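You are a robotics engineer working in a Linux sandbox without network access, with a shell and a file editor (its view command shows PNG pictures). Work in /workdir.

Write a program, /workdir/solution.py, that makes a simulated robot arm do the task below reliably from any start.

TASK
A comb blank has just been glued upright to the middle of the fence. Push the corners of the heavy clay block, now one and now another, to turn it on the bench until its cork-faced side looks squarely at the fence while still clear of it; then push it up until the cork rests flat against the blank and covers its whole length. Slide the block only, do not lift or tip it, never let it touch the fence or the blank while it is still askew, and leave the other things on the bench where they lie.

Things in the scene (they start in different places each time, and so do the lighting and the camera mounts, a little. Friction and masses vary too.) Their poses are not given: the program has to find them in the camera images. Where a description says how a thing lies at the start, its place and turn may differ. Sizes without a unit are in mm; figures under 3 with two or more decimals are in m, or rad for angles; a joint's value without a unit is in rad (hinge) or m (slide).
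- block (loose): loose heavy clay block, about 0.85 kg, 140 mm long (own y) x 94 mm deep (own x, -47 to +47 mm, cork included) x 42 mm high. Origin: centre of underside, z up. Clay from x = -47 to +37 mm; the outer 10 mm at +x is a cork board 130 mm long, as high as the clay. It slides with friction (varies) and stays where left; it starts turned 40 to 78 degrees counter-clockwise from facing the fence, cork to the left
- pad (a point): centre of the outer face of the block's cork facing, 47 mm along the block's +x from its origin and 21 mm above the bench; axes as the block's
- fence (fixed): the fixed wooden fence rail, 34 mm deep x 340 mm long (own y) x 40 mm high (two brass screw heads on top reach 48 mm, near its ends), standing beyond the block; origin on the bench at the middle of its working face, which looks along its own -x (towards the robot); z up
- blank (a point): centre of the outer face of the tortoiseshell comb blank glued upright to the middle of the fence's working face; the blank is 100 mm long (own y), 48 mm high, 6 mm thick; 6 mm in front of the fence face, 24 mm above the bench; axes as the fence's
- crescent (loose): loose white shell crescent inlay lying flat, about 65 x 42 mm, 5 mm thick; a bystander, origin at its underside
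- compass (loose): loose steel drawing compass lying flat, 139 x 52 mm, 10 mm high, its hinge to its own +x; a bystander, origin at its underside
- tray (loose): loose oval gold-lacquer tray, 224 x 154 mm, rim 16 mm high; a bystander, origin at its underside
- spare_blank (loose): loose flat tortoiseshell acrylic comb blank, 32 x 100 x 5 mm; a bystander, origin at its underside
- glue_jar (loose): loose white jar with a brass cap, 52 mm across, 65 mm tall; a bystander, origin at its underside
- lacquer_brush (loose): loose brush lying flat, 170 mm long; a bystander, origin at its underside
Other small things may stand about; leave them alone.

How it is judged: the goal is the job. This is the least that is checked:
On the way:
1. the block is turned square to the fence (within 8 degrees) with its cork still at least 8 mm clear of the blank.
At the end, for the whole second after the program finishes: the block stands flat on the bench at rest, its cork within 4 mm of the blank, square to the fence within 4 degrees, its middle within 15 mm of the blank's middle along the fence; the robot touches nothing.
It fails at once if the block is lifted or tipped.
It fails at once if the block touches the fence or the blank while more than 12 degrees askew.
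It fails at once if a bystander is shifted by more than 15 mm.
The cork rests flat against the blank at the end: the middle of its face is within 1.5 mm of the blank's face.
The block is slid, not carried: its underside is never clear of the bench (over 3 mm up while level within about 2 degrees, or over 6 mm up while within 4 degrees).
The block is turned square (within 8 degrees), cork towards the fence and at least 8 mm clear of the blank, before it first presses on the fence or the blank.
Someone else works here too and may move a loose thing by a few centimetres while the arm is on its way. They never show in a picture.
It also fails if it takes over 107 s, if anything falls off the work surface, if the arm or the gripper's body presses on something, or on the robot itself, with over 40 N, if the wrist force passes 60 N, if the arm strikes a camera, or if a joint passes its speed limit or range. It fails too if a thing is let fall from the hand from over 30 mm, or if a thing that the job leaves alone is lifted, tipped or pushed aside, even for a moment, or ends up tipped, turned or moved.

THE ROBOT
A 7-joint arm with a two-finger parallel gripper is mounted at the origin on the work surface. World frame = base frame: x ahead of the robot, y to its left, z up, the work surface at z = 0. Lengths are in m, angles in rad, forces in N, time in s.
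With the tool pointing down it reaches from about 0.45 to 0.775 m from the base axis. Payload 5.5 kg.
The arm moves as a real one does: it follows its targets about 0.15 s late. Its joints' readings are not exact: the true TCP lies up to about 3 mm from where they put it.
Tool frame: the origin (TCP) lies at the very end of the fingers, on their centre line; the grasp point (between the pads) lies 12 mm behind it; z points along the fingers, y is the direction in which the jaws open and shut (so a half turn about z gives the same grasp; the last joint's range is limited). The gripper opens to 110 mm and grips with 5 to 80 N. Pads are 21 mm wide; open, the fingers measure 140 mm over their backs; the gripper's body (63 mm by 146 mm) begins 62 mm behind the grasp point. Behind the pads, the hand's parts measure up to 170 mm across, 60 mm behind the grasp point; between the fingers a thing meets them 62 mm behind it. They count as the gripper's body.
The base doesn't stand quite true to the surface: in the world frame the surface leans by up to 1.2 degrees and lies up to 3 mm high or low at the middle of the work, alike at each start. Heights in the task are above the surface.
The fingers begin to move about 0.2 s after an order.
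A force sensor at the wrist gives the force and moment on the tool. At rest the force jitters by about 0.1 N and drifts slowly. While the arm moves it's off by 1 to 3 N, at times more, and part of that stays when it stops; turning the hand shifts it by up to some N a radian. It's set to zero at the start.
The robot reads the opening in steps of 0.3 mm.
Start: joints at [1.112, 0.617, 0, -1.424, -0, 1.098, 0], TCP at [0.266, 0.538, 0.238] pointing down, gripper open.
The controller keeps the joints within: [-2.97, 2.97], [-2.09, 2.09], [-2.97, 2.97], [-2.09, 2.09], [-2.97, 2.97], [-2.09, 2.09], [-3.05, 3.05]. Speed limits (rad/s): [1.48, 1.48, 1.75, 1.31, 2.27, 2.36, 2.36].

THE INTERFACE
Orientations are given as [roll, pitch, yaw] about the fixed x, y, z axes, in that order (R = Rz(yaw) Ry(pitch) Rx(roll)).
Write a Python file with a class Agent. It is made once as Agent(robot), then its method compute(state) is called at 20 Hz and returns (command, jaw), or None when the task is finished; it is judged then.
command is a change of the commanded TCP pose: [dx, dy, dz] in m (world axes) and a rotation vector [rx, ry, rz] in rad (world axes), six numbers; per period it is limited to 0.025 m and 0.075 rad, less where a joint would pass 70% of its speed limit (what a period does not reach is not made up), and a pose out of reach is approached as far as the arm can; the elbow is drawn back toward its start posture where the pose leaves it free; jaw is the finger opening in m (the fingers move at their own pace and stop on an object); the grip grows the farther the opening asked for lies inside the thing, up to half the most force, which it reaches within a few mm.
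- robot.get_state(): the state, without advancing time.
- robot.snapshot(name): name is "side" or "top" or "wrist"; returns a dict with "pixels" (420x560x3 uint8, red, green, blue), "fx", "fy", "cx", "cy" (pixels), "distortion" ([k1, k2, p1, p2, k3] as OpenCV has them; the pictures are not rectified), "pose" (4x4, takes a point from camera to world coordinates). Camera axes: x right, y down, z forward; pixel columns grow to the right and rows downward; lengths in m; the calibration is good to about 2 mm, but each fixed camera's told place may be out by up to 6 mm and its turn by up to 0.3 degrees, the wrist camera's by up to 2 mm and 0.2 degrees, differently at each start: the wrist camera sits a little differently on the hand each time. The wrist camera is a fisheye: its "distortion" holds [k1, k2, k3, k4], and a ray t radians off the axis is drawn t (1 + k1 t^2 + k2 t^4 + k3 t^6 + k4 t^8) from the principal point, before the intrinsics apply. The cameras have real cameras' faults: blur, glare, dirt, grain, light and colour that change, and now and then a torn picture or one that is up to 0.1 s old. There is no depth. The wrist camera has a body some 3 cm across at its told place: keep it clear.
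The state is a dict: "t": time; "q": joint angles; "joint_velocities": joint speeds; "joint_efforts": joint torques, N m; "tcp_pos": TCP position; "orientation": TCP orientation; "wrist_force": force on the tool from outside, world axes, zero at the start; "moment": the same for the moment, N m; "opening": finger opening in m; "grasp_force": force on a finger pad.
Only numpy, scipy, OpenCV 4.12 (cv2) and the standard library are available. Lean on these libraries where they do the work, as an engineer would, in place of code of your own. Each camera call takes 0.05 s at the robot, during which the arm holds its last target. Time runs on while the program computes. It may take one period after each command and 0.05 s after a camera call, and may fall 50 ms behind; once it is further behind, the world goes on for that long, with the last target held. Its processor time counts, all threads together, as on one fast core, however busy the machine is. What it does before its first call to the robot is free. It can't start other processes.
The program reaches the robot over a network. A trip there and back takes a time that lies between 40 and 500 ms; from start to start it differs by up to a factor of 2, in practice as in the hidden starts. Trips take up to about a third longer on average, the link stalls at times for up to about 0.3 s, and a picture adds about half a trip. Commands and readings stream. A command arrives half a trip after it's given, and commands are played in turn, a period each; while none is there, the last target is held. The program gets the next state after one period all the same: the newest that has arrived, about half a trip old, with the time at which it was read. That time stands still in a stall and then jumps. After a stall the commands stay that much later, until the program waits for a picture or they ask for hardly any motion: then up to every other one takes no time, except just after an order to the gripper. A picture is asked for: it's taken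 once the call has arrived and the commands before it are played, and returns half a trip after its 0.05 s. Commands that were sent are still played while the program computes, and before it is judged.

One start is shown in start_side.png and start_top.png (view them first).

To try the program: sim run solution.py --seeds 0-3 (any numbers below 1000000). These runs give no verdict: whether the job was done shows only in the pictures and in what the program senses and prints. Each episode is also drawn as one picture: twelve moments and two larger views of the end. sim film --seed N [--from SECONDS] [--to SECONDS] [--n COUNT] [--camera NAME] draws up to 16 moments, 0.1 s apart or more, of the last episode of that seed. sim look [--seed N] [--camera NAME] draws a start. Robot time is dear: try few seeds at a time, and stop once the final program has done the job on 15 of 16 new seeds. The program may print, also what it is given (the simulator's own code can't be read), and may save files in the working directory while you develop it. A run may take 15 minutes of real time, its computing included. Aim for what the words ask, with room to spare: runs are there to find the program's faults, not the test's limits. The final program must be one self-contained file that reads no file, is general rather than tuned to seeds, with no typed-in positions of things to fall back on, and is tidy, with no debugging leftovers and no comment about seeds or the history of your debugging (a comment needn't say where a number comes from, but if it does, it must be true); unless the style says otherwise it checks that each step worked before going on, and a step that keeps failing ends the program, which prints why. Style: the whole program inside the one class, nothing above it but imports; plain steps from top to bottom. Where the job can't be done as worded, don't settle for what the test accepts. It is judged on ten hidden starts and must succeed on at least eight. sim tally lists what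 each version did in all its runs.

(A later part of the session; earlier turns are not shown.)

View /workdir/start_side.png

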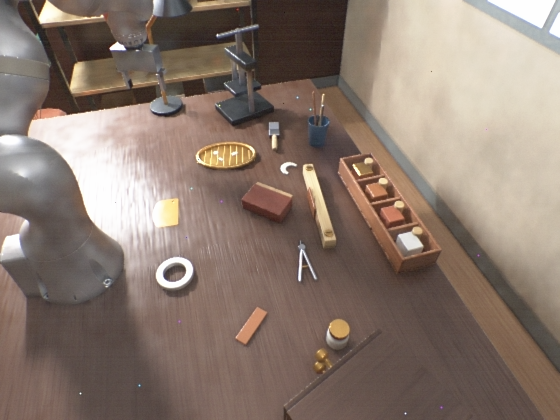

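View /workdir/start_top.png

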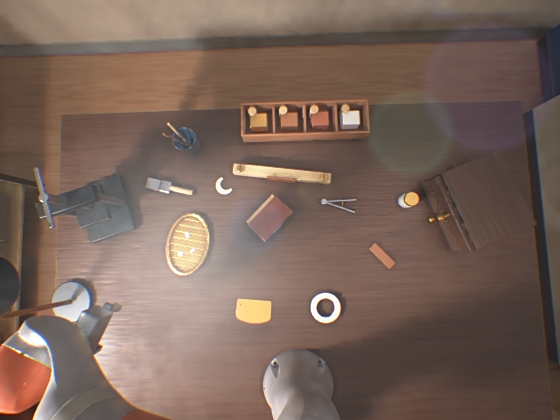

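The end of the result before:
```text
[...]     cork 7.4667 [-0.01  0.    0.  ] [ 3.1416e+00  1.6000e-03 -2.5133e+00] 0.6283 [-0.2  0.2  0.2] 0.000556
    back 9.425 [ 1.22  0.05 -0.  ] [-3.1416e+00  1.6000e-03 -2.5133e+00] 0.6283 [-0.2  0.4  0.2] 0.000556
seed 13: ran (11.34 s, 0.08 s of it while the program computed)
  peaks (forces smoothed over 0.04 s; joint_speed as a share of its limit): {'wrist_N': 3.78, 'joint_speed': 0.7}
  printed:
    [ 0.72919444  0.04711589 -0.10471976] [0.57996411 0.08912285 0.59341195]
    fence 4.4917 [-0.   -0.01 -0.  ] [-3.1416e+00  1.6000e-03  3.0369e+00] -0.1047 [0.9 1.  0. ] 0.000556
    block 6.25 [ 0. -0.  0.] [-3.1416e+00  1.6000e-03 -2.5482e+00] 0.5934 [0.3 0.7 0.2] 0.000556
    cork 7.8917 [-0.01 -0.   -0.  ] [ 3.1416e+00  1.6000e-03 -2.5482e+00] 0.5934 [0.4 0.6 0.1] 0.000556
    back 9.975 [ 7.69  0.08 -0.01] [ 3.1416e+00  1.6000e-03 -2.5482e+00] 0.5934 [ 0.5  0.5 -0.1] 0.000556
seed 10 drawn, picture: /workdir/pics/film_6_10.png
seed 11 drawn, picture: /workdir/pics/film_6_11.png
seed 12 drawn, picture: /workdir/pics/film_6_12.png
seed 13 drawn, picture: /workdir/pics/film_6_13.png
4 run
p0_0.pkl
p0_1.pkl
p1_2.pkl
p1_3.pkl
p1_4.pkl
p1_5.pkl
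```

```bash
cd /workdir; python3 -c "
import cv2,numpy as np,pickle
R=[]
for i in range(2,6):
    p,l=pickle.load(open(f'd/p1_{i}.pkl','rb'))
    R.append(np.hstack([p[k]['pixels'][...,::-1] for k in ['fencewrist','blockwrist','corkwrist','backwrist']]))
cv2.imwrite('m.png',np.vstack(R))"
```

View /workdir/m.png

View /workdir/pics/film_6_13.png

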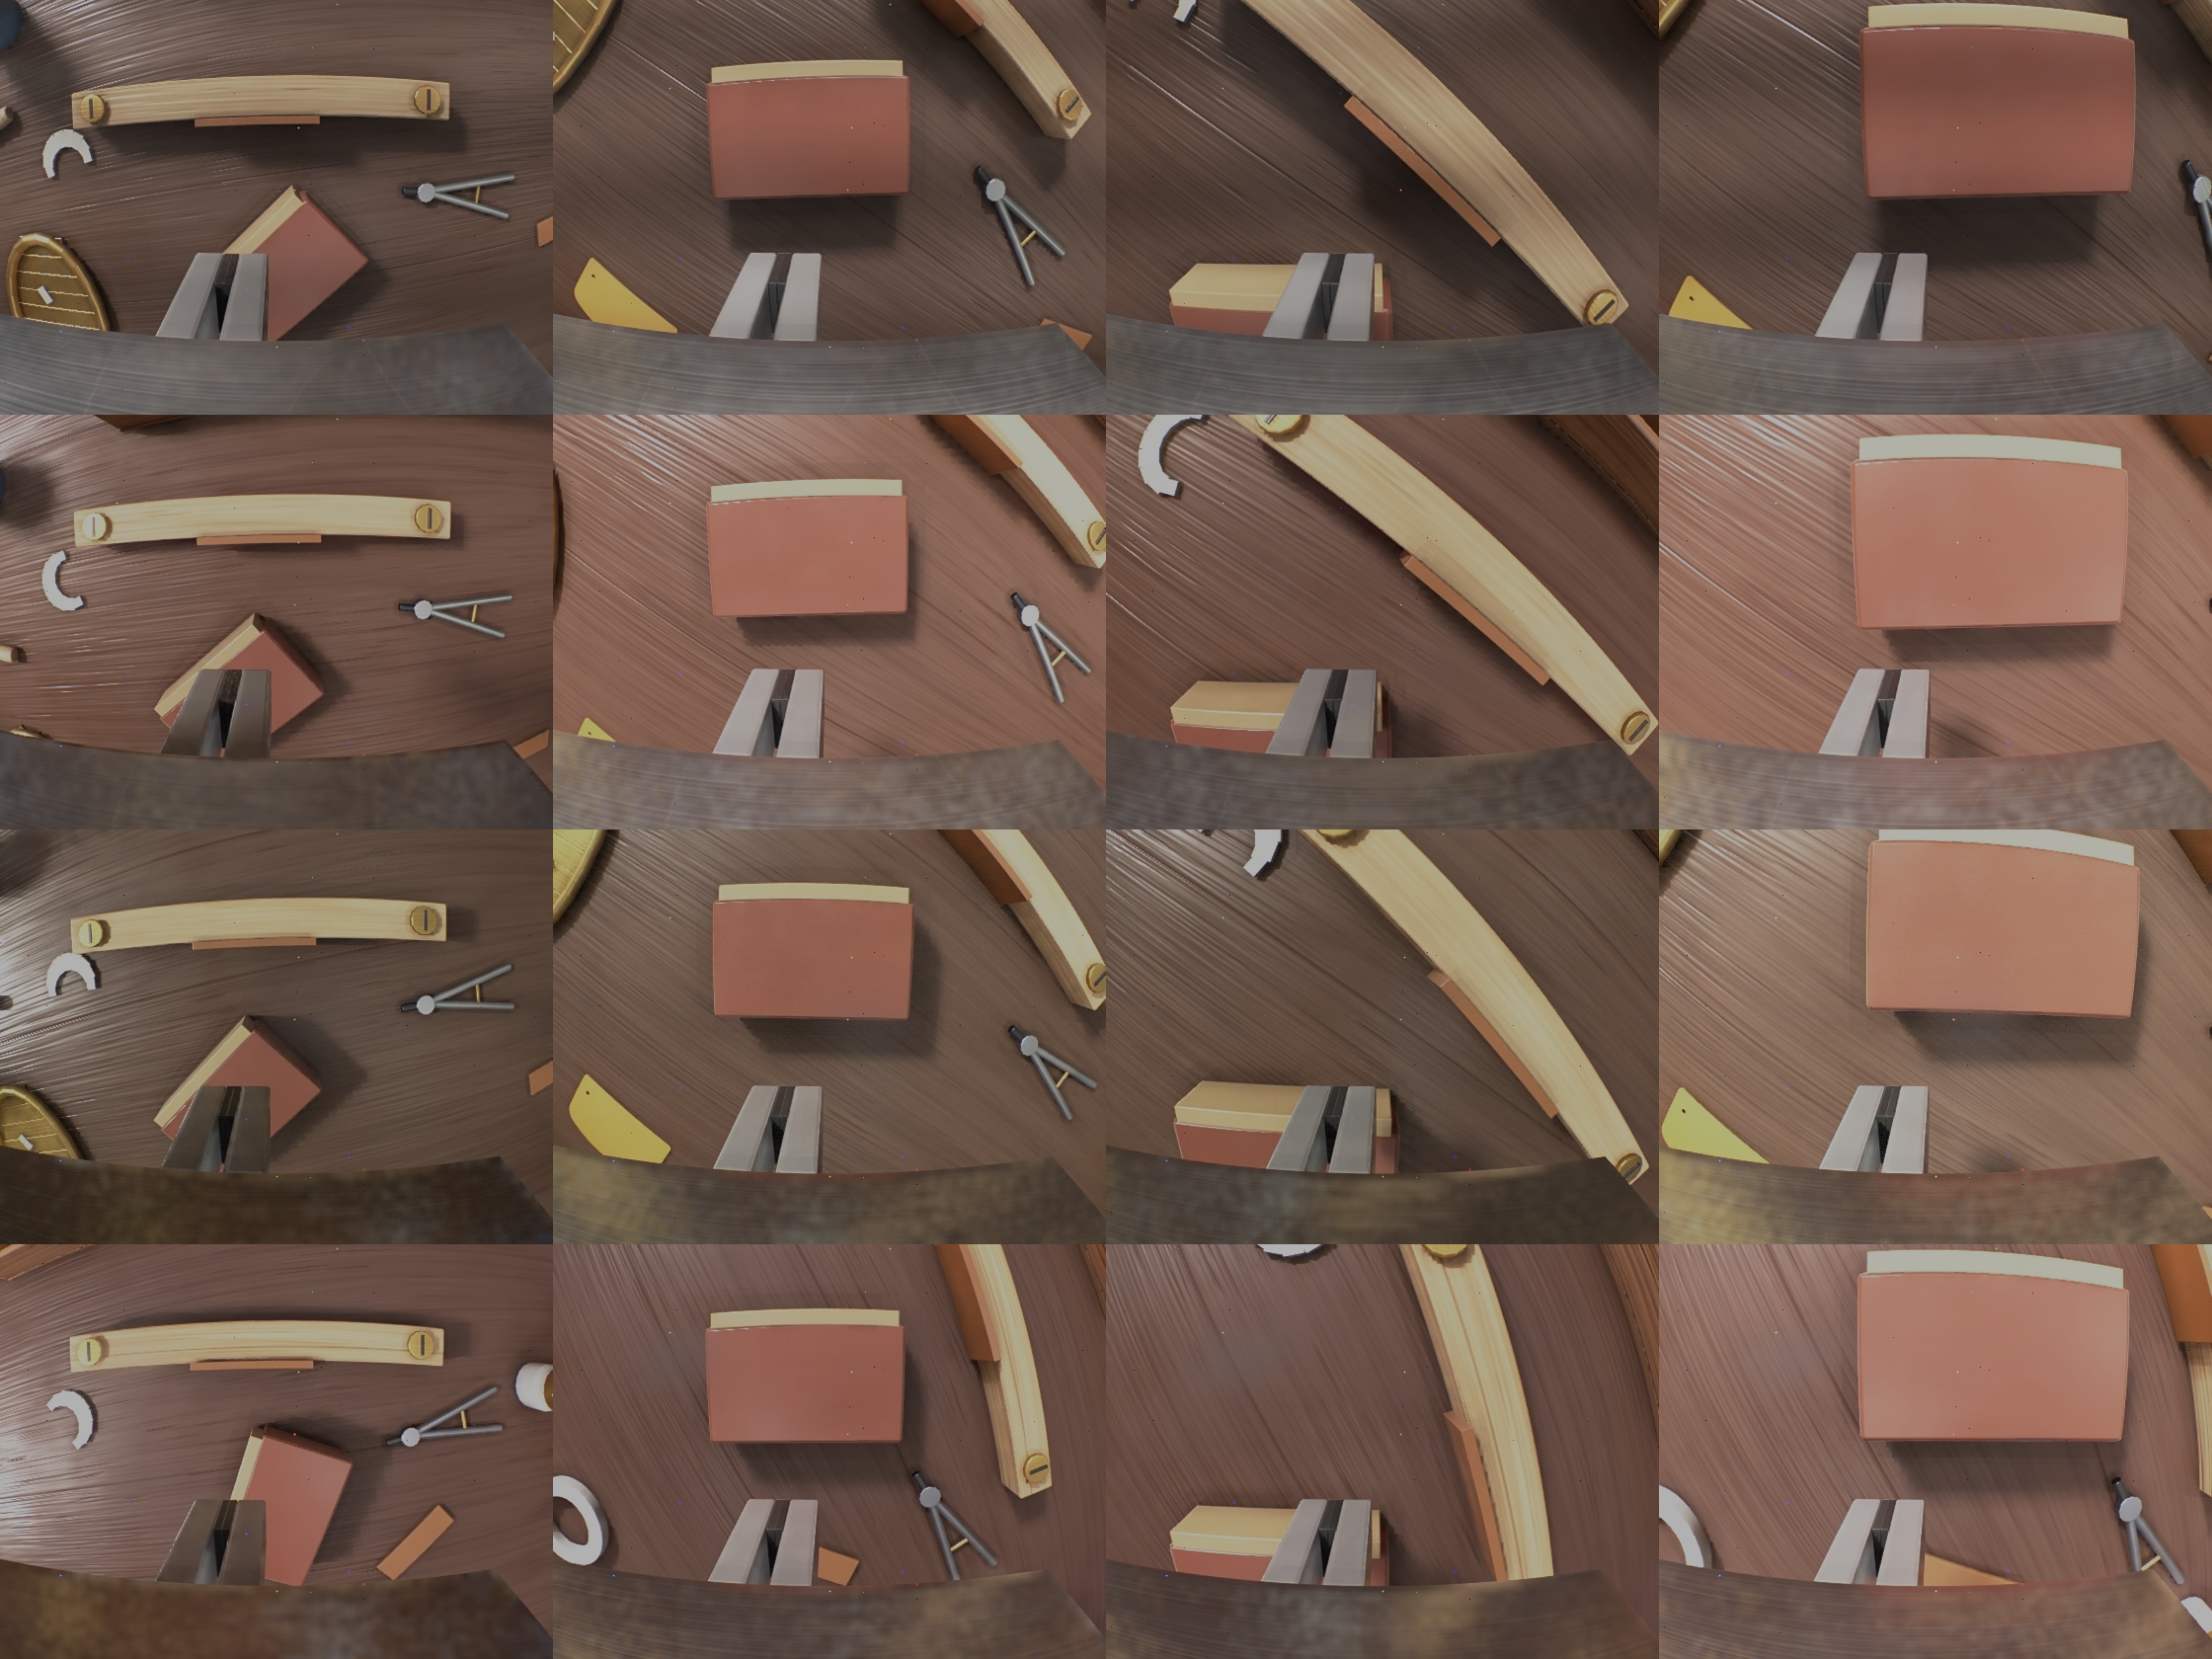

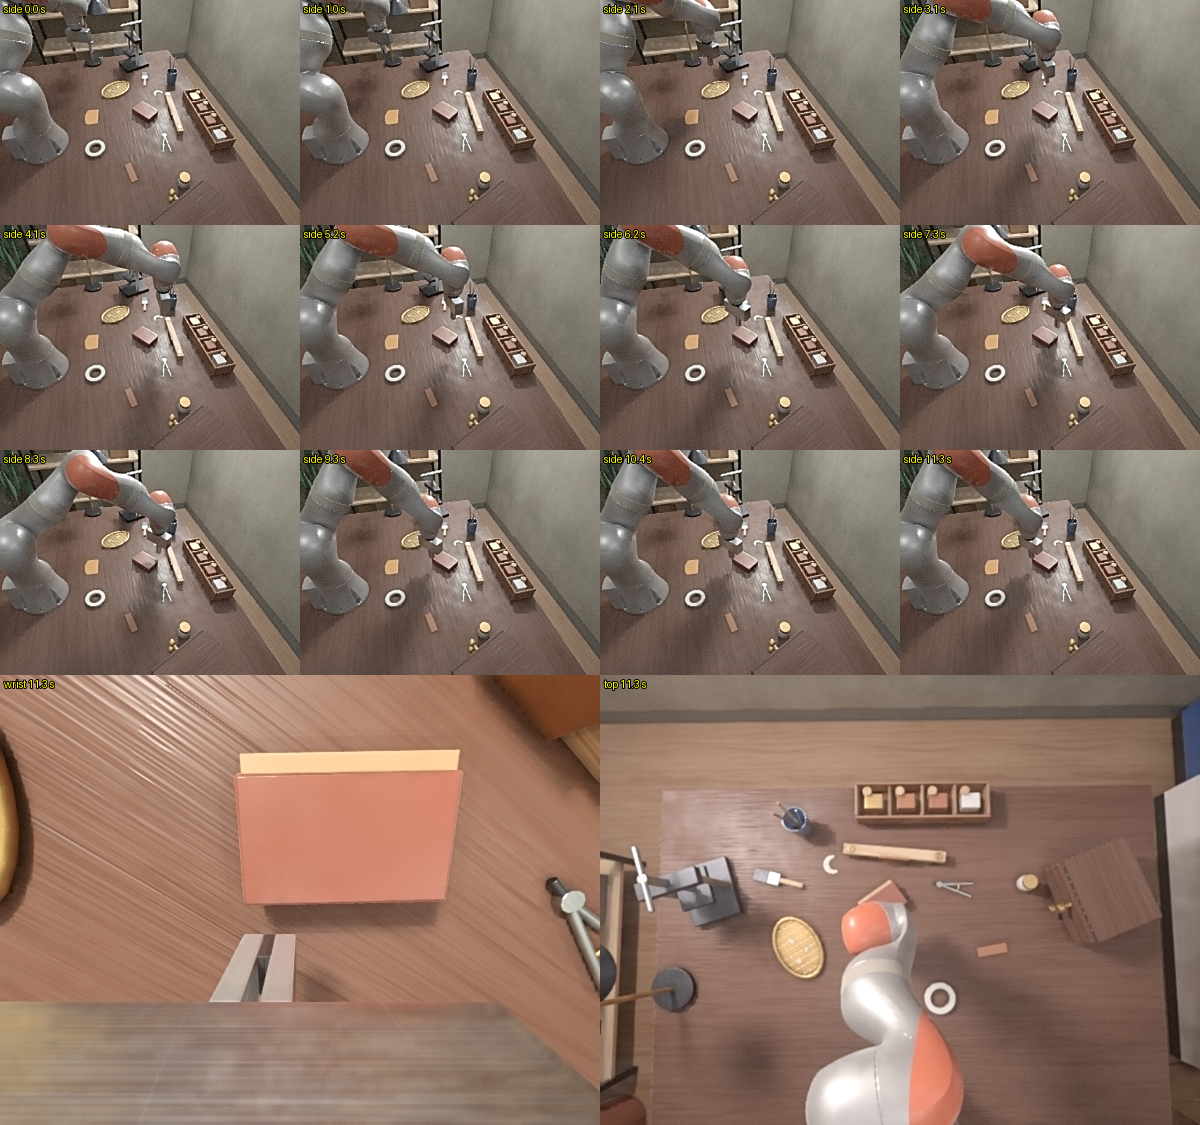

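```bash
cd /workdir; cat > solution.py <<'E'
import cv2
import numpy as np
from scipy.optimize import least_squares


class Agent:
    """Turns the block square by pushing its corners, then slides it up to the blank.

    A planar pose is (x, y, angle). The hand always points down; its pose is (x, y, heading)
    and a height above the bench, the heading being the side on which its camera sits.
    """

    class Failure(Exception):
        """A step that could not be done."""

    PERIOD = 0.05

    # The things, each in its own frame.
    HALF_DEPTH, HALF_LENGTH, BLOCK_TOP = 0.047, 0.070, 0.042
    BLANK_FACE = -0.006
    # Edges of the top faces, in mm: x0, y0, x1, y1, z.
    EDGES = {
        "block": [(47, -60, 47, 60, 42), (37, -60, 37, 60, 42), (-47, -64, -47, 64, 42),
                  (-42, 70, 32, 70, 42), (-42, -70, 32, -70, 42)],
        "fence": [(34, -130, 34, 130, 40), (0, -130, 0, -58, 40), (0, 58, 0, 130, 40),
                  (4, 170, 30, 170, 40), (4, -170, 30, -170, 40), (-6, -45, -6, 45, 48)],
    }

    # The hand.
    FINGER_FRONT, FINGER_SIDE = 0.0105, 0.015   # half sizes of the shut fingers
    CAMERA_AT = (0.070, -0.019)                 # ahead of the TCP and to its left
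    REACH = (0.425, 0.765)
    MAX_HEADING = 2.95                          # from the line out of the base
    PUSH_HEIGHT, HOVER_HEIGHT, LOOK_HEIGHT, SURVEY_HEIGHT = 0.020, 0.065, 0.130, 0.210
    STAND_OFF = 0.008                           # between fingers and block on the way down
    FORK = 0.070                                # opening for pushing with both fingers
    FORCE_LIMIT = 25.0

    # Pushes: direction in the block's frame, distance of the face from the middle, and lever
    # (to the left of the middle). Eight at the corners, then two that slide it along its length.
    PUSHES = np.array([
        (0, 0.047, 0.052), (0, 0.047, -0.052), (np.pi, 0.047, 0.052), (np.pi, 0.047, -0.052),
        (np.pi / 2, 0.070, 0.032), (np.pi / 2, 0.070, -0.022),
        (-np.pi / 2, 0.070, 0.022), (-np.pi / 2, 0.070, -0.032),
        (np.pi / 2, 0.070, 0.0), (-np.pi / 2, 0.070, 0.0)])
    FRICTION_RADIUS = 0.072     # a stroke s at lever l turns the block by s * l / radius^2
    MAX_STROKE = 0.050
    SQUARE = np.radians(3.0)
    RUN_IN = 0.012              # the last stretch to the blank, which is pushed straight
    SLANT = 0.15                # sideways travel per forward travel before that

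    # The map of bystanders: a square grid in the fence's frame.
    MAP_CENTRE, MAP_HALF, MAP_STEP = (-0.12, 0.0, 0.0), 0.26, 0.002

    def __init__(self, robot):
        self.robot = robot
        self.state = None
        self.jaw = 0.0
        self.target = None      # commanded x, y, heading, z
        self.bench = 0.0        # height of the bench under the block
        self.fence = self.block = None
        size = 2 * round(self.MAP_HALF / self.MAP_STEP) + 1
        self.occupied = np.zeros((size, size), bool)
        self.steps = self.job()

    def compute(self, state):
        self.state = state
        try:
            return next(self.steps), self.jaw
        except StopIteration:
            return None

    # ------------------------------------------------------------------ the job

    def job(self):
        self.read_target()
        try:
            yield from self.find_things()
            yield from self.turn_square()
            yield from self.push_to_blank()
            print("Done:", self.describe())
        except self.Failure as failure:
            print("Stopped:", failure)
            yield from self.rise(self.LOOK_HEIGHT, guarded=False)

    def find_things(self):
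        """Finds fence and block roughly from overhead, then closely with the wrist camera."""
        ahead = np.array([np.mean(self.REACH), 0.0, 0.0])
        for _ in range(4):
            picture = self.robot.snapshot("top")
            fence = self.search(picture, "fence", ahead, 0.24, 36, 0.004)
            if fence is None:
                continue
            before_fence = self.compose(fence, (-0.17, 0.0, np.radians(60)))
            self.block = self.search(picture, "block", before_fence, 0.13, 45, 0.003)
            if self.block is not None:
                break
        else:
            raise self.Failure("the fence and the block are not in the overhead picture")

        yield from self.go(self.view_of(fence), self.SURVEY_HEIGHT, speed=0.28)
        self.fence, _, picture = self.locate("fence", fence, 0.04, 6)
        yield from self.look_at_block(self.fence[2], self.SURVEY_HEIGHT)
        self.map_bystanders(picture)

    def turn_square(self):
        """Pushes one corner after another until the block is square and in line with the blank."""
        last = None
        while self.miss(self.relative(self.fence, self.block)) > 0:
            if self.state["t"] > 80:
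                raise self.Failure("no time left to turn the block: " + self.describe())
            index, stroke = self.plan_push(last)
            push = self.PUSHES[index]
            if (yield from self.stand_behind(push)):
                yield from self.push_corner(push, stroke)
                last = index
            yield from self.look_at_block(self.target[2], self.LOOK_HEIGHT)
        print("Square and clear:", self.describe())

    def push_corner(self, push, stroke):
        """Leads the block along the arc that it takes by itself, the fingers flat on its side."""
        strokes = np.linspace(0.0, stroke, 8)
        hand = self.hand_at(self.pushed(self.block, push, strokes), push)
        away = self.compose(hand[-1], (-0.005, 0.0, 0.0))
        yield from self.move(hand, self.PUSH_HEIGHT, speed=0.03)
        yield from self.move(away, self.PUSH_HEIGHT, speed=0.03)
        yield from self.rise(self.HOVER_HEIGHT)
        self.block = self.pushed(self.block, push, stroke)

    def push_to_blank(self):
        """Slides the block up with two fingers, which keep it square, and checks the joint."""
        straight = np.array([0.0, self.HALF_DEPTH, 0.0])
        for _ in range(4):
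            if self.state["t"] > 92:
                break
            self.jaw = self.FORK
            if not (yield from self.stand_behind(straight)):
                self.jaw = 0.0
                yield from self.look_at_block(self.fence[2], self.LOOK_HEIGHT)
                yield from self.turn_square()
                continue
            if self.gap() > self.RUN_IN:
                yield from self.slide_near(straight)
            yield from self.press_home(straight)
            yield from self.move(self.compose(self.target[:3], (-0.008, 0, 0)), self.PUSH_HEIGHT,
                                 speed=0.03, guarded=False)
            yield from self.rise(self.HOVER_HEIGHT)
            self.jaw = 0.0
            if (yield from self.is_seated()):
                return
        raise self.Failure("the cork does not rest on the blank: " + self.describe())

    def slide_near(self, straight):
        """Brings the block in line with the blank, a little short of it, and looks again."""
        x, y, _ = self.relative(self.fence, self.block)
        near = self.BLANK_FACE - self.HALF_DEPTH - self.RUN_IN
        shift = np.clip(-y, -2 * self.SLANT * (near - x), 2 * self.SLANT * (near - x))
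        path = self.compose(self.fence, np.array([(x, y, 0.0), (near, y + shift, 0.0)]))
        yield from self.move(self.hand_at(path, straight), self.PUSH_HEIGHT, speed=0.03)
        yield from self.settle()
        self.block, _, _ = self.locate("block", path[-1], 0.02, 6)
        _, y, angle = self.relative(self.fence, self.block)
        if abs(angle) > self.SQUARE or abs(y) > 0.013:
            raise self.Failure("the block did not follow the fingers: " + self.describe())

    def press_home(self, straight):
        """Creeps on until the force rises well above what sliding takes."""
        forward = np.array([np.cos(self.fence[2]), np.sin(self.fence[2]), 0.0])
        y = self.relative(self.fence, self.block)[1]
        short = self.compose(self.fence, (self.BLANK_FACE - self.HALF_DEPTH - 0.005, y, 0.0))
        yield from self.move(self.hand_at(short, straight), self.PUSH_HEIGHT, speed=0.015)
        start = self.target[:2].copy()
        for _ in range(200):
            if -self.state["wrist_force"] @ forward > 14.0:
                self.block = self.compose(short, (0.005, 0.0, 0.0))
                return
            if (self.target[:2] - start) @ forward[:2] > 0.014:
                break
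            # The target never leads the reading by much, so a late reading cannot raise the force.
            lead = (self.target[:2] - self.state["tcp_pos"][:2]) @ forward[:2]
            step = 0.00015 if lead < 0.0015 else 0.0
            yield self.command(self.target + step * np.append(forward, 0.0))
        raise self.Failure("the blank was not felt where it was seen")

    def is_seated(self):
        """Measures block and fence in one picture taken over the joint."""
        yield from self.go(self.view_of(self.compose(self.fence, (-0.01, 0.0, 0.0))),
                           self.SURVEY_HEIGHT)
        self.fence, _, _ = self.locate("fence", self.fence)
        self.block, _, _ = self.locate("block", self.block, 0.03, 8)
        _, y, angle = self.relative(self.fence, self.block)
        return self.gap() < 0.0012 and abs(y) < 0.014 and abs(angle) < np.radians(1.5)

    def stand_behind(self, push):
        """Lowers the fingers beside the block, unless a last look shows that it was moved."""
        def start():
            return self.compose(self.hand_at(self.block, push), (-self.STAND_OFF, 0.0, 0.0))

        yield from self.go(start(), self.HOVER_HEIGHT)
        try:
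            seen, _, _ = self.locate("block", self.block, 0.012, 4)
        except self.Failure:
            return False
        change = self.relative(self.block, seen)
        if np.hypot(*change[:2]) > 0.010 or abs(change[2]) > np.radians(3):
            return False
        self.block = seen
        yield from self.move(start(), self.HOVER_HEIGHT - 0.01, speed=0.08)
        yield from self.move(start(), self.PUSH_HEIGHT, speed=0.06)
        return True

    def look_at_block(self, heading, height):
        """Measures the block from straight above, and notes what lies around it."""
        for reach, turn in ((0.06, 25), (0.10, 90), (0.14, 180)):
            yield from self.go(self.view_of((*self.block[:2], heading)), height)
            try:
                seen, bench, picture = self.locate("block", self.block, reach, turn)
            except self.Failure:
                height += 0.05
                continue
            off_centre = np.linalg.norm(seen[:2] - self.block[:2])
            self.block, self.bench = seen, bench
            if off_centre < 0.03:
                self.map_bystanders(picture)
                return
        raise self.Failure("the block cannot be found with the wrist camera")

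    def gap(self):
        return self.BLANK_FACE - self.HALF_DEPTH - self.relative(self.fence, self.block)[0]

    def describe(self):
        _, y, angle = self.relative(self.fence, self.block)
        return (f"gap {1000 * self.gap():.1f} mm, {1000 * y:.1f} mm off the middle, "
                f"{np.degrees(angle):.1f} degrees askew, at {self.state['t']:.1f} s")

    # ------------------------------------------------------------------ planning

    def pushed(self, block, push, stroke):
        """The block's pose once a push has moved its middle by the stroke."""
        turn = -stroke * push[2] / self.FRICTION_RADIUS ** 2
        chord = stroke * np.sinc(turn / (2 * np.pi))
        direction = push[0] + turn / 2
        return self.compose(block, np.stack(
            [chord * np.cos(direction), chord * np.sin(direction), turn], -1))

    def hand_at(self, block, push):
        """The hand's pose when its fingers touch the block for a push."""
        return self.compose(block, self.compose(
            (0.0, 0.0, push[0]), (-push[1] - self.FINGER_FRONT, push[2], 0.0)))

    def miss(self, block, margin=0.0):
        """Roughly how many pushes a block (fence's frame) is from being ready to slide up."""
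        gap = self.BLANK_FACE - self.HALF_DEPTH - block[..., 0]
        slack = 0.005 - margin + self.SLANT * np.maximum(gap - self.RUN_IN, 0.0)
        return (np.maximum(np.abs(block[..., 2]) - self.SQUARE * (margin == 0), 0.0) / 0.4
                + np.maximum(np.abs(block[..., 1]) - slack, 0.0) / 0.03
                + np.maximum(0.015 + 3 * margin - gap, 0.0) / 0.03)

    def hazard(self, blocks, push, room):
        """The cost of passing through block poses (fence's frame); infinite where forbidden."""
        def outline(poses, xs, ys):
            points = np.array([(x, y, 0.0) for x in xs for y in ys])
            return self.compose(poses[..., None, :], points)[..., :2]

        def crowding(points, wanted):
            cells = (points - self.MAP_CENTRE[:2] + self.MAP_HALF) / self.MAP_STEP
            cells = np.clip(cells.round().astype(int), 0, len(room) - 1)
            return np.maximum(1 - room[cells[..., 1], cells[..., 0]].min(-1) / wanted, 0.0) ** 2

        hand = self.hand_at(blocks, push)
        body = outline(blocks, np.linspace(-1, 1, 3) * self.HALF_DEPTH,
                       np.linspace(-1, 1, 5) * self.HALF_LENGTH)
        fingers = outline(hand, (-self.FINGER_FRONT - self.STAND_OFF, self.FINGER_FRONT),
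                          (-self.FINGER_SIDE, self.FINGER_SIDE))
        body_clear = self.BLANK_FACE - body[..., 0].max(-1)
        finger_clear = self.BLANK_FACE - fingers[..., 0].max(-1)
        cost = (8 * crowding(body, 0.035) + 4 * crowding(fingers, 0.025)
                + 4 * np.maximum(1 - body_clear / 0.030, 0.0) ** 2)

        hand = self.compose(self.fence, hand)
        radius = np.hypot(hand[..., 0], hand[..., 1])
        heading = self.wrap(hand[..., 2] - np.arctan2(hand[..., 1], hand[..., 0]))
        allowed = ((finger_clear > 0.008) & (np.abs(heading) < self.MAX_HEADING)
                   & (radius > self.REACH[0]) & (radius < self.REACH[1])
                   & (body_clear >= np.minimum(0.015, body_clear[..., :1])))
        return np.where(allowed, cost, np.inf)

    def plan_push(self, last):
        """Beam search for the cheapest series of pushes; returns its first push and stroke."""
        room = self.MAP_STEP * cv2.distanceTransform(np.uint8(~self.occupied), cv2.DIST_L2, 5)
        # A node is: x, y, angle, cost so far, last push, first push, first stroke.
        start = self.relative(self.fence, self.block)
        nodes = np.array([[*start, 0.0, -1 if last is None else last, -1, 0.0]])
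        best, best_cost = None, np.inf
        for depth in range(6):
            children = np.vstack([self.expand(nodes, i, room) for i in range(len(self.PUSHES))])
            children = children[children[:, 3] < best_cost]
            if not len(children):
                break
            behind = self.compose(self.fence, self.hand_at(children[:, :3], (0, 0.055, 0)))
            cramped = np.maximum(self.REACH[0] - np.hypot(behind[:, 0], behind[:, 1]), 0.0)
            miss = self.miss(children[:, :3], margin=0.004) + cramped / 0.01
            cost = children[:, 3] + 5 * miss + 30 * np.abs(children[:, 1])
            cost[np.abs(children[:, 2]) > self.SQUARE] = np.inf
            if cost.min() < best_cost:
                best, best_cost = children[cost.argmin()], cost.min()
            children = children[np.argsort(children[:, 3] + 1.3 * miss)][:3000]
            cells = np.round(children[:, :3] / (0.006, 0.006, 0.05)).astype(int)
            _, first = np.unique(cells @ (1_000_000, 1000, 1), return_index=True)
            nodes = children[np.sort(first)[:200]]
        if best is None:
            raise self.Failure("no safe push turns the block square: " + self.describe())
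        return int(best[5]), best[6]

    def expand(self, nodes, index, room):
        """The nodes that one push leads to. No push turns the block away from square."""
        push = self.PUSHES[index]
        if push[2]:
            nodes = nodes[nodes[:, 2] * np.sign(push[2]) > 0.01]
            longest = np.minimum(nodes[:, 2] * self.FRICTION_RADIUS ** 2 / push[2], self.MAX_STROKE)
        else:
            longest = np.full(len(nodes), self.MAX_STROKE)
        strokes = longest[:, None] * np.linspace(0.0, 1.0, 9)
        blocks = self.pushed(nodes[:, None, :3], push, strokes)
        hazard = self.hazard(blocks, push, room)
        hazard[:, 0] = np.where(np.isfinite(hazard[:, 0]), 0.0, np.inf)
        children = np.repeat(nodes[:, None], strokes.shape[1], 1)
        children[..., :3] = blocks
        children[..., 3] += 1.0 + np.maximum.accumulate(hazard, 1) + (0.0 if push[2] else 0.7)
        children[..., 3] += 2.0 * (children[..., 4] == index)
        children[..., 4] = index
        fresh = children[..., 5] < 0
        children[fresh, 5], children[fresh, 6] = index, strokes[fresh]
        return children[:, 1:].reshape(-1, nodes.shape[1])

    # ------------------------------------------------------------------ motion

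    def read_target(self):
        x, y, z = self.state["tcp_pos"]
        self.target = np.array([x, y, 0.0, z])
        self.target[2] = self.heading_for((x, y, self.state["orientation"][2] + np.pi))

    def heading_for(self, pose):
        """The pose's heading, counted the way round that the last joint can follow."""
        bearing = np.arctan2(pose[1], pose[0])
        return bearing + self.wrap(pose[2] - bearing)

    def view_of(self, pose):
        """A hand pose within reach that puts the camera over a point, with the given heading."""
        hand = self.compose(pose, (-self.CAMERA_AT[0], -self.CAMERA_AT[1], 0.0))
        radius = np.hypot(*hand[:2])
        hand[:2] *= np.clip(radius, *self.REACH) / radius
        bearing = np.arctan2(hand[1], hand[0])
        hand[2] = bearing + np.clip(self.wrap(hand[2] - bearing), -self.MAX_HEADING, self.MAX_HEADING)
        return hand

    def command(self, target):
        dx, dy, turn, dz = target - self.target
        self.target = target
        return np.array([dx, dy, dz, 0.0, 0.0, turn])

    def move(self, poses, height, speed, guarded=True):
        """Runs through hand poses at a height, gaining and losing speed gently."""
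        path = np.array([self.target] + [(*pose[:2], self.heading_for(pose), self.bench + height)
                                         for pose in np.atleast_2d(poses)])
        legs = np.diff(path, axis=0)
        times = np.maximum(np.linalg.norm(legs[:, [0, 1, 3]], axis=1) / speed,
                           np.abs(legs[:, 2]) / 1.3)
        times = np.append(0.0, np.cumsum(times + 1e-6))
        pace = np.convolve(np.ones(int(times[-1] / self.PERIOD) + 1), np.ones(5))
        for time in times[-1] * np.cumsum(pace) / pace.sum():
            if guarded and np.linalg.norm(self.state["wrist_force"]) > self.FORCE_LIMIT:
                raise self.Failure("the hand ran into something")
            yield self.command(np.array([np.interp(time, times, axis) for axis in path.T]))

    def rise(self, height, guarded=True):
        if self.target[3] < self.bench + height:
            yield from self.move(self.target[:3], height, 0.12, guarded)

    def settle(self):
        """Waits for the arm to stand at its target, and tells whether it does."""
        for _ in range(30):
            yield np.zeros(6)
            error = np.linalg.norm(self.state["tcp_pos"] - self.target[[0, 1, 3]])
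            turn = self.wrap(self.state["orientation"][2] + np.pi - self.target[2])
            if error < 0.0006 and abs(turn) < 0.003:
                return True
        return False

    def go(self, pose, height, speed=0.17):
        """Moves through free space, above everything near the block, and comes to rest."""
        for _ in range(3):
            yield from self.move(pose, height, speed)
            if (yield from self.settle()):
                return
            self.read_target()
        raise self.Failure("the arm does not reach its target")

    # ------------------------------------------------------------------ vision

    def locate(self, kind, guess, reach=None, turn=None):
        """A thing's pose, the bench's height under it, and the wrist picture they are from."""
        for _ in range(3):
            picture = self.robot.snapshot("wrist")
            rough = guess if reach is None else self.search(picture, kind, guess, reach, turn, 0.002)
            fit = None if rough is None else self.fit_edges(picture, kind, rough)
            if fit is not None:
                return fit[:3], fit[3], picture
        raise self.Failure(f"the wrist camera does not see the {kind}")

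    def project(self, picture, points):
        """Pixel positions of world points."""
        pose, distortion = np.asarray(picture["pose"]), np.asarray(picture["distortion"], float)
        local = (points.reshape(-1, 3) - pose[:3, 3]) @ pose[:3, :3]
        matrix = np.array([[picture["fx"], 0, picture["cx"]], [0, picture["fy"], picture["cy"]],
                           [0, 0, 1.0]])
        if len(distortion) == 4:
            pixels = cv2.fisheye.distortPoints((local[:, :2] / local[:, 2:])[None], matrix, distortion)
        else:
            pixels = cv2.projectPoints(local, np.zeros(3), np.zeros(3), matrix, distortion)[0]
        return pixels.reshape(points.shape[:-1] + (2,)).astype(np.float32)

    def in_view(self, pixels):
        """Which pixel positions of the wrist camera are in the picture and not behind the hand."""
        u, v = pixels[..., 0], pixels[..., 1]
        fingers = (v > 250) & (np.abs(u - 215) < 75 + 1700 * self.state["opening"])
        return (u > 2) & (u < 557) & (v > 2) & (v < 315) & ~fingers

    def plan_view(self, picture, centre, half, step, height):
        """The picture redrawn on a level square about a pose, and its cells' pixel positions."""
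        line = step * np.arange(-round(half / step), round(half / step) + 1)
        x, y = np.meshgrid(line, line)
        points = self.compose(centre, np.dstack([x, y, 0 * x]))
        points[..., 2] = self.bench + height
        pixels = self.project(picture, points)
        view = cv2.remap(picture["pixels"], pixels, None, cv2.INTER_LINEAR,
                         borderMode=cv2.BORDER_REPLICATE)
        return view, pixels

    def search(self, picture, kind, guess, reach, turn, step):
        """The pose within reach (m) and turn (degrees) of a guess that best shows a thing."""
        half = reach + (0.19 if kind == "fence" else 0.11)
        view, _ = self.plan_view(picture, guess, half, step, self.BLOCK_TOP)
        middle, cells = (len(view) - 1) / 2, int(reach / step)
        best_score, best = 10.0, None
        for degrees in np.arange(-turn, turn + 1, 2 if kind == "fence" or turn < 10 else 3):
            turning = cv2.getRotationMatrix2D((middle, middle), float(degrees), 1.0)
            sums = cv2.integral(cv2.warpAffine(view, turning, view.shape[:2],
                                               borderMode=cv2.BORDER_REPLICATE))

            def patch(*bounds):
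                """Mean colour of the rectangle x0, x1, y0, y1 (mm) for each place of the thing."""
                edges = [round(middle + 0.5 + bound / 1000 / step) - cells for bound in bounds]
                x0, x1, y0, y1 = (slice(edge, edge + 2 * cells + 1) for edge in edges)
                area = (edges[1] - edges[0]) * (edges[3] - edges[2])
                return np.float32(sums[y1, x1] - sums[y0, x1] - sums[y1, x0] + sums[y0, x0]) / area

            scores = self.fence_score(patch) if kind == "fence" else self.block_score(patch)
            _, score, _, place = cv2.minMaxLoc(scores)
            if score > best_score:
                turned = self.compose(guess, (0.0, 0.0, np.radians(degrees)))
                best_score = score
                best = self.compose(turned, (*(step * (np.array(place) - cells)), 0.0))
        return best

    def fence_score(self, patch):
        """The fence is a bar that is brighter than the bench on all sides."""
        sides = [patch(2, 32, y, y + 85) - patch(x, x + 12, y, y + 85)
                 for y in (-170, -85, 0, 85) for x in (-16, 36)]
        ends = [patch(2, 32, -169, -155) - patch(2, 32, -185, -171),
                patch(2, 32, 155, 169) - patch(2, 32, 171, 185)]
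        return self.all_of([self.brightness(step) for step in sides + 2 * ends])

    def block_score(self, patch):
        """The block is an evenly coloured rectangle with a bright strip of cork along one side."""
        steps = []
        for y in (-65, 0):
            cork = patch(37, 47, y, y + 65)
            steps += [self.brightness(cork - patch(25, 36, y, y + 65)),
                      self.brightness(cork - patch(48, 58, y, y + 65)),
                      self.contrast(patch(-46, -36, y, y + 65) - patch(-58, -48, y, y + 65))]
        for x in (-46, -5):
            steps += [self.contrast(patch(x, x + 41, 59, 69) - patch(x, x + 41, 71, 81)),
                      self.contrast(patch(x, x + 41, -69, -59) - patch(x, x + 41, -81, -71))]
        clay = np.array([patch(x, x + 36, y, y + 43) for x in (-42, -6) for y in (-65, -22, 22)])
        return self.all_of(steps) - 0.5 * self.contrast(clay - clay.mean(0)).mean(0)

    def fit_edges(self, picture, kind, guess):
        """Fits x, y, angle and the bench's height to the thing's edges; None if they disagree."""
        points, normals, owner = [], [], []
        for number, (x0, y0, x1, y1, z) in enumerate(np.array(self.EDGES[kind]) / 1000):
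            length = np.hypot(x1 - x0, y1 - y0)
            count = int(length / 0.004) + 1
            points += list(np.linspace((x0, y0, z), (x1, y1, z), count))
            normals += count * [((y1 - y0) / length, (x0 - x1) / length, 0.0)]
            owner += count * [number]
        points, normals, owner = np.array(points), np.array(normals), np.array(owner)
        image = cv2.GaussianBlur(np.float32(picture["pixels"]), (0, 0), 0.8)

        def pixels_of(fit, local):
            world = self.compose(fit[:3], local)
            world[..., 2] = local[..., 2] + fit[3]
            return self.project(picture, world)

        fit, eye = np.append(guess, self.bench), np.asarray(picture["pose"])[:3, 3]
        for width in (0.0048, 0.003, 0.002):
            # Find the sharpest change of colour across each edge.
            offsets = np.linspace(-width, width, 33)
            pixels = pixels_of(fit, points[:, None] + offsets[:, None] * normals[:, None])
            change = self.contrast(np.gradient(cv2.remap(image, pixels, None, cv2.INTER_LINEAR), axis=1))
            weight = np.maximum(change - 0.7 * change.max(1, keepdims=True), 0.0) + 1e-9
            weight *= np.abs(np.arange(33) - change.argmax(1)[:, None]) <= 0.001 / (width / 16)
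            found = points + (weight @ offsets / weight.sum(1))[:, None] * normals
            seen = self.in_view(pixels[:, 8:25]).all(1)
            if seen.mean() < 0.45:
                return None
            rays = self.compose(fit[:3], found[seen])
            rays[:, 2] = found[seen, 2] + fit[3]
            rays -= eye

            def errors(trial):
                hits = eye + rays * ((points[seen, 2] + trial[3] - eye[2]) / rays[:, 2])[:, None]
                offset = self.relative(trial[:3], hits) - points[seen]
                return np.append(np.sum(offset * normals[seen], 1), 0.1 * (trial[3] - self.bench))

            fit = least_squares(errors, fit, loss="soft_l1", f_scale=0.0003,
                                x_scale=(1, 1, 15, 3)).x
        good = np.abs(errors(fit)[:-1]) < 0.0008
        ends = np.abs(normals[seen, 1]) > 0.5
        if good.mean() < 0.7 or good[ends].sum() < 6 or abs(fit[3]) > 0.015:
            return None
        return fit

    def map_bystanders(self, picture):
        """Marks whatever stands out brightly from the bench, the block and the fence excepted."""
        centre = self.compose(self.fence, self.MAP_CENTRE)
        view, pixels = self.plan_view(picture, centre, self.MAP_HALF, self.MAP_STEP, 0.005)
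        hidden = np.zeros(picture["pixels"].shape[:2], np.uint8)
        for pose, xs, half in ((self.block, (-0.053, 0.053), 0.076), (self.fence, (-0.012, 0.04), 0.176)):
            box = np.array([(x, y, z) for x in xs for y in np.linspace(-half, half, 9)
                            for z in (0.0, 0.05)])
            world = self.compose(pose, box)
            world[:, 2] = box[:, 2] + self.bench
            cv2.fillConvexPoly(hidden, cv2.convexHull(np.int32(self.project(picture, world))), 1)
        seen = self.in_view(pixels) & (cv2.remap(hidden, pixels, None, cv2.INTER_NEAREST) == 0)
        usual = np.median(view[seen], axis=0)
        view[~seen] = usual
        bench = np.maximum(cv2.medianBlur(view, 41), usual)
        bright = np.uint8(((view + 10.0) / (bench + 10.0)).max(2) > 1.35)
        bright = cv2.morphologyEx(bright, cv2.MORPH_OPEN, np.ones((3, 3), np.uint8))
        self.occupied[seen] = bright[seen]

    # ------------------------------------------------------------------ small helpers

    @staticmethod
    def brightness(step):
        return np.maximum(step @ np.float32([0.3, 0.5, 0.2]), 0)

    @staticmethod
    def contrast(step):
        return np.sqrt(step ** 2 @ np.full(3, 1 / 3, np.float32))

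    @staticmethod
    def all_of(scores):
        """A geometric mean, which is high only where every score is."""
        return np.exp(np.mean(np.log1p(scores), axis=0))

    @staticmethod
    def wrap(angle):
        return (angle + np.pi) % (2 * np.pi) - np.pi

    @staticmethod
    def compose(frame, pose):
        """Planar poses given in a frame, as seen from outside it."""
        (x, y, a), (u, v, b) = np.moveaxis(np.asarray(frame), -1, 0), np.moveaxis(np.asarray(pose), -1, 0)
        cos, sin = np.cos(a), np.sin(a)
        return np.stack([x + cos * u - sin * v, y + sin * u + cos * v, a + b], -1)

    @classmethod
    def relative(cls, frame, pose):
        """Planar poses as seen from a frame."""
        local = cls.compose((0.0, 0.0, -frame[2]), pose - np.array([*frame[:2], 0.0]))
        local[..., 2] = cls.wrap(local[..., 2])
        return local
E
cat > t2.py <<'E'
import numpy as np,cv2,pickle,time
from solution import Agent
np.set_printoptions(precision=2,suppress=True)
R=[]
for i in range(2,6):
    p,l=pickle.load(open(f'd/p1_{i}.pkl','rb'))
    a=Agent(None); a.state={'opening':0,'t':0}
    t=time.process_time()
    f=a.search(p['top'],'fence',np.array([.595,0,0]),.24,36,.004); print(f,p['f'],time.process_time()-t)
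    r=[]
    for k,kind,g,re,tu in(('fence','fence',f,.04,6),('block','block',p['b'],.06,25),('back','block',p['b'],.02,6)):
        t=time.process_time()
        pic=p[k+'wrist']; s=a.search(pic,kind,g,re,tu,.002); t1=time.process_time(); fit=a.fit_edges(pic,kind,s)
        print(k,s*[1e3,1e3,57.3],fit*[1e3,1e3,57.3,1e3],t1-t,time.process_time()-t1)
        if k=='fence': a.fence=fit[:3]
        if k=='block': a.block=fit[:3]
    for k in ['fence','block','back']:
        a.map_bystanders(p[k+'wrist'])
        v,_=a.plan_view(p[k+'wrist'],a.compose(a.fence,a.MAP_CENTRE),a.MAP_HALF,a.MAP_STEP,.005)
        w=v.copy(); w[a.occupied]=(0,255,0); r+=[v,w]
    R.append(np.hstack(r)[...,::-1])
    last=None
    for n in range(7):
        print('  ',a.describe())
        if a.miss(a.relative(a.fence,a.block))<=0: break
        t=time.process_time(); last,s=a.plan_push(last); print('     ',last,s,time.process_time()-t); a.block=a.pushed(a.block,a.PUSHES[last],s)
cv2.imwrite('m.png',np.vstack(R))
E
OMP_NUM_THREADS=1 python3 t2.py
```

View /workdir/m.png

```text
[ 0.67  0.09 -0.14] [ 0.67  0.09 -0.14] 0.08651178100000001
fence [671.46  84.18  -8.  ] [670.35  84.42  -7.02  -2.14] 0.007975028999999911 0.013728886000000107
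block [524.53  86.29  38.  ] [524.83  86.5   37.45  -3.38] 0.016044088999999984 0.011697443000000085
back [524.42  86.2   36.  ] [525.92  86.07  37.56  -3.2 ] 0.004730145000000019 0.01207291399999999
   gap 91.7 mm, -15.7 mm off the middle, 44.5 degrees askew, at 0.0 s
      6 0.037500000000000006 0.03270836799999999
   gap 67.7 mm, -44.5 mm off the middle, 35.4 degrees askew, at 0.0 s
      4 0.043750000000000004 0.021004844000000022
   gap 87.9 mm, -5.8 mm off the middle, 19.9 degrees askew, at 0.0 s
      0 0.03459063683519451 0.008005068999999976
   gap 54.0 mm, 0.1 mm off the middle, 0.0 degrees askew, at 0.0 s
[ 0.73  0.05 -0.1 ] [ 0.73  0.05 -0.1 ] 0.07964118199999992
fence [728.36  44.3   -6.  ] [728.07  43.74  -5.05  -3.13] 0.008560039999999991 0.012662335000000025
block [577.9   85.15  36.  ] [579.11  85.7   35.65  -3.58] 0.017285299999999948 0.012432023999999986
Traceback (most recent call last):
  File "/workdir/t2.py", line 14, in <module>
    print(k,s*[1e3,1e3,57.3],fit*[1e3,1e3,57.3,1e3],t1-t,time.process_time()-t1)
                             ~~~^~~~~~~~~~~~~~~~~~~
TypeError: can't multiply sequence by non-int of type 'NoneType'
```

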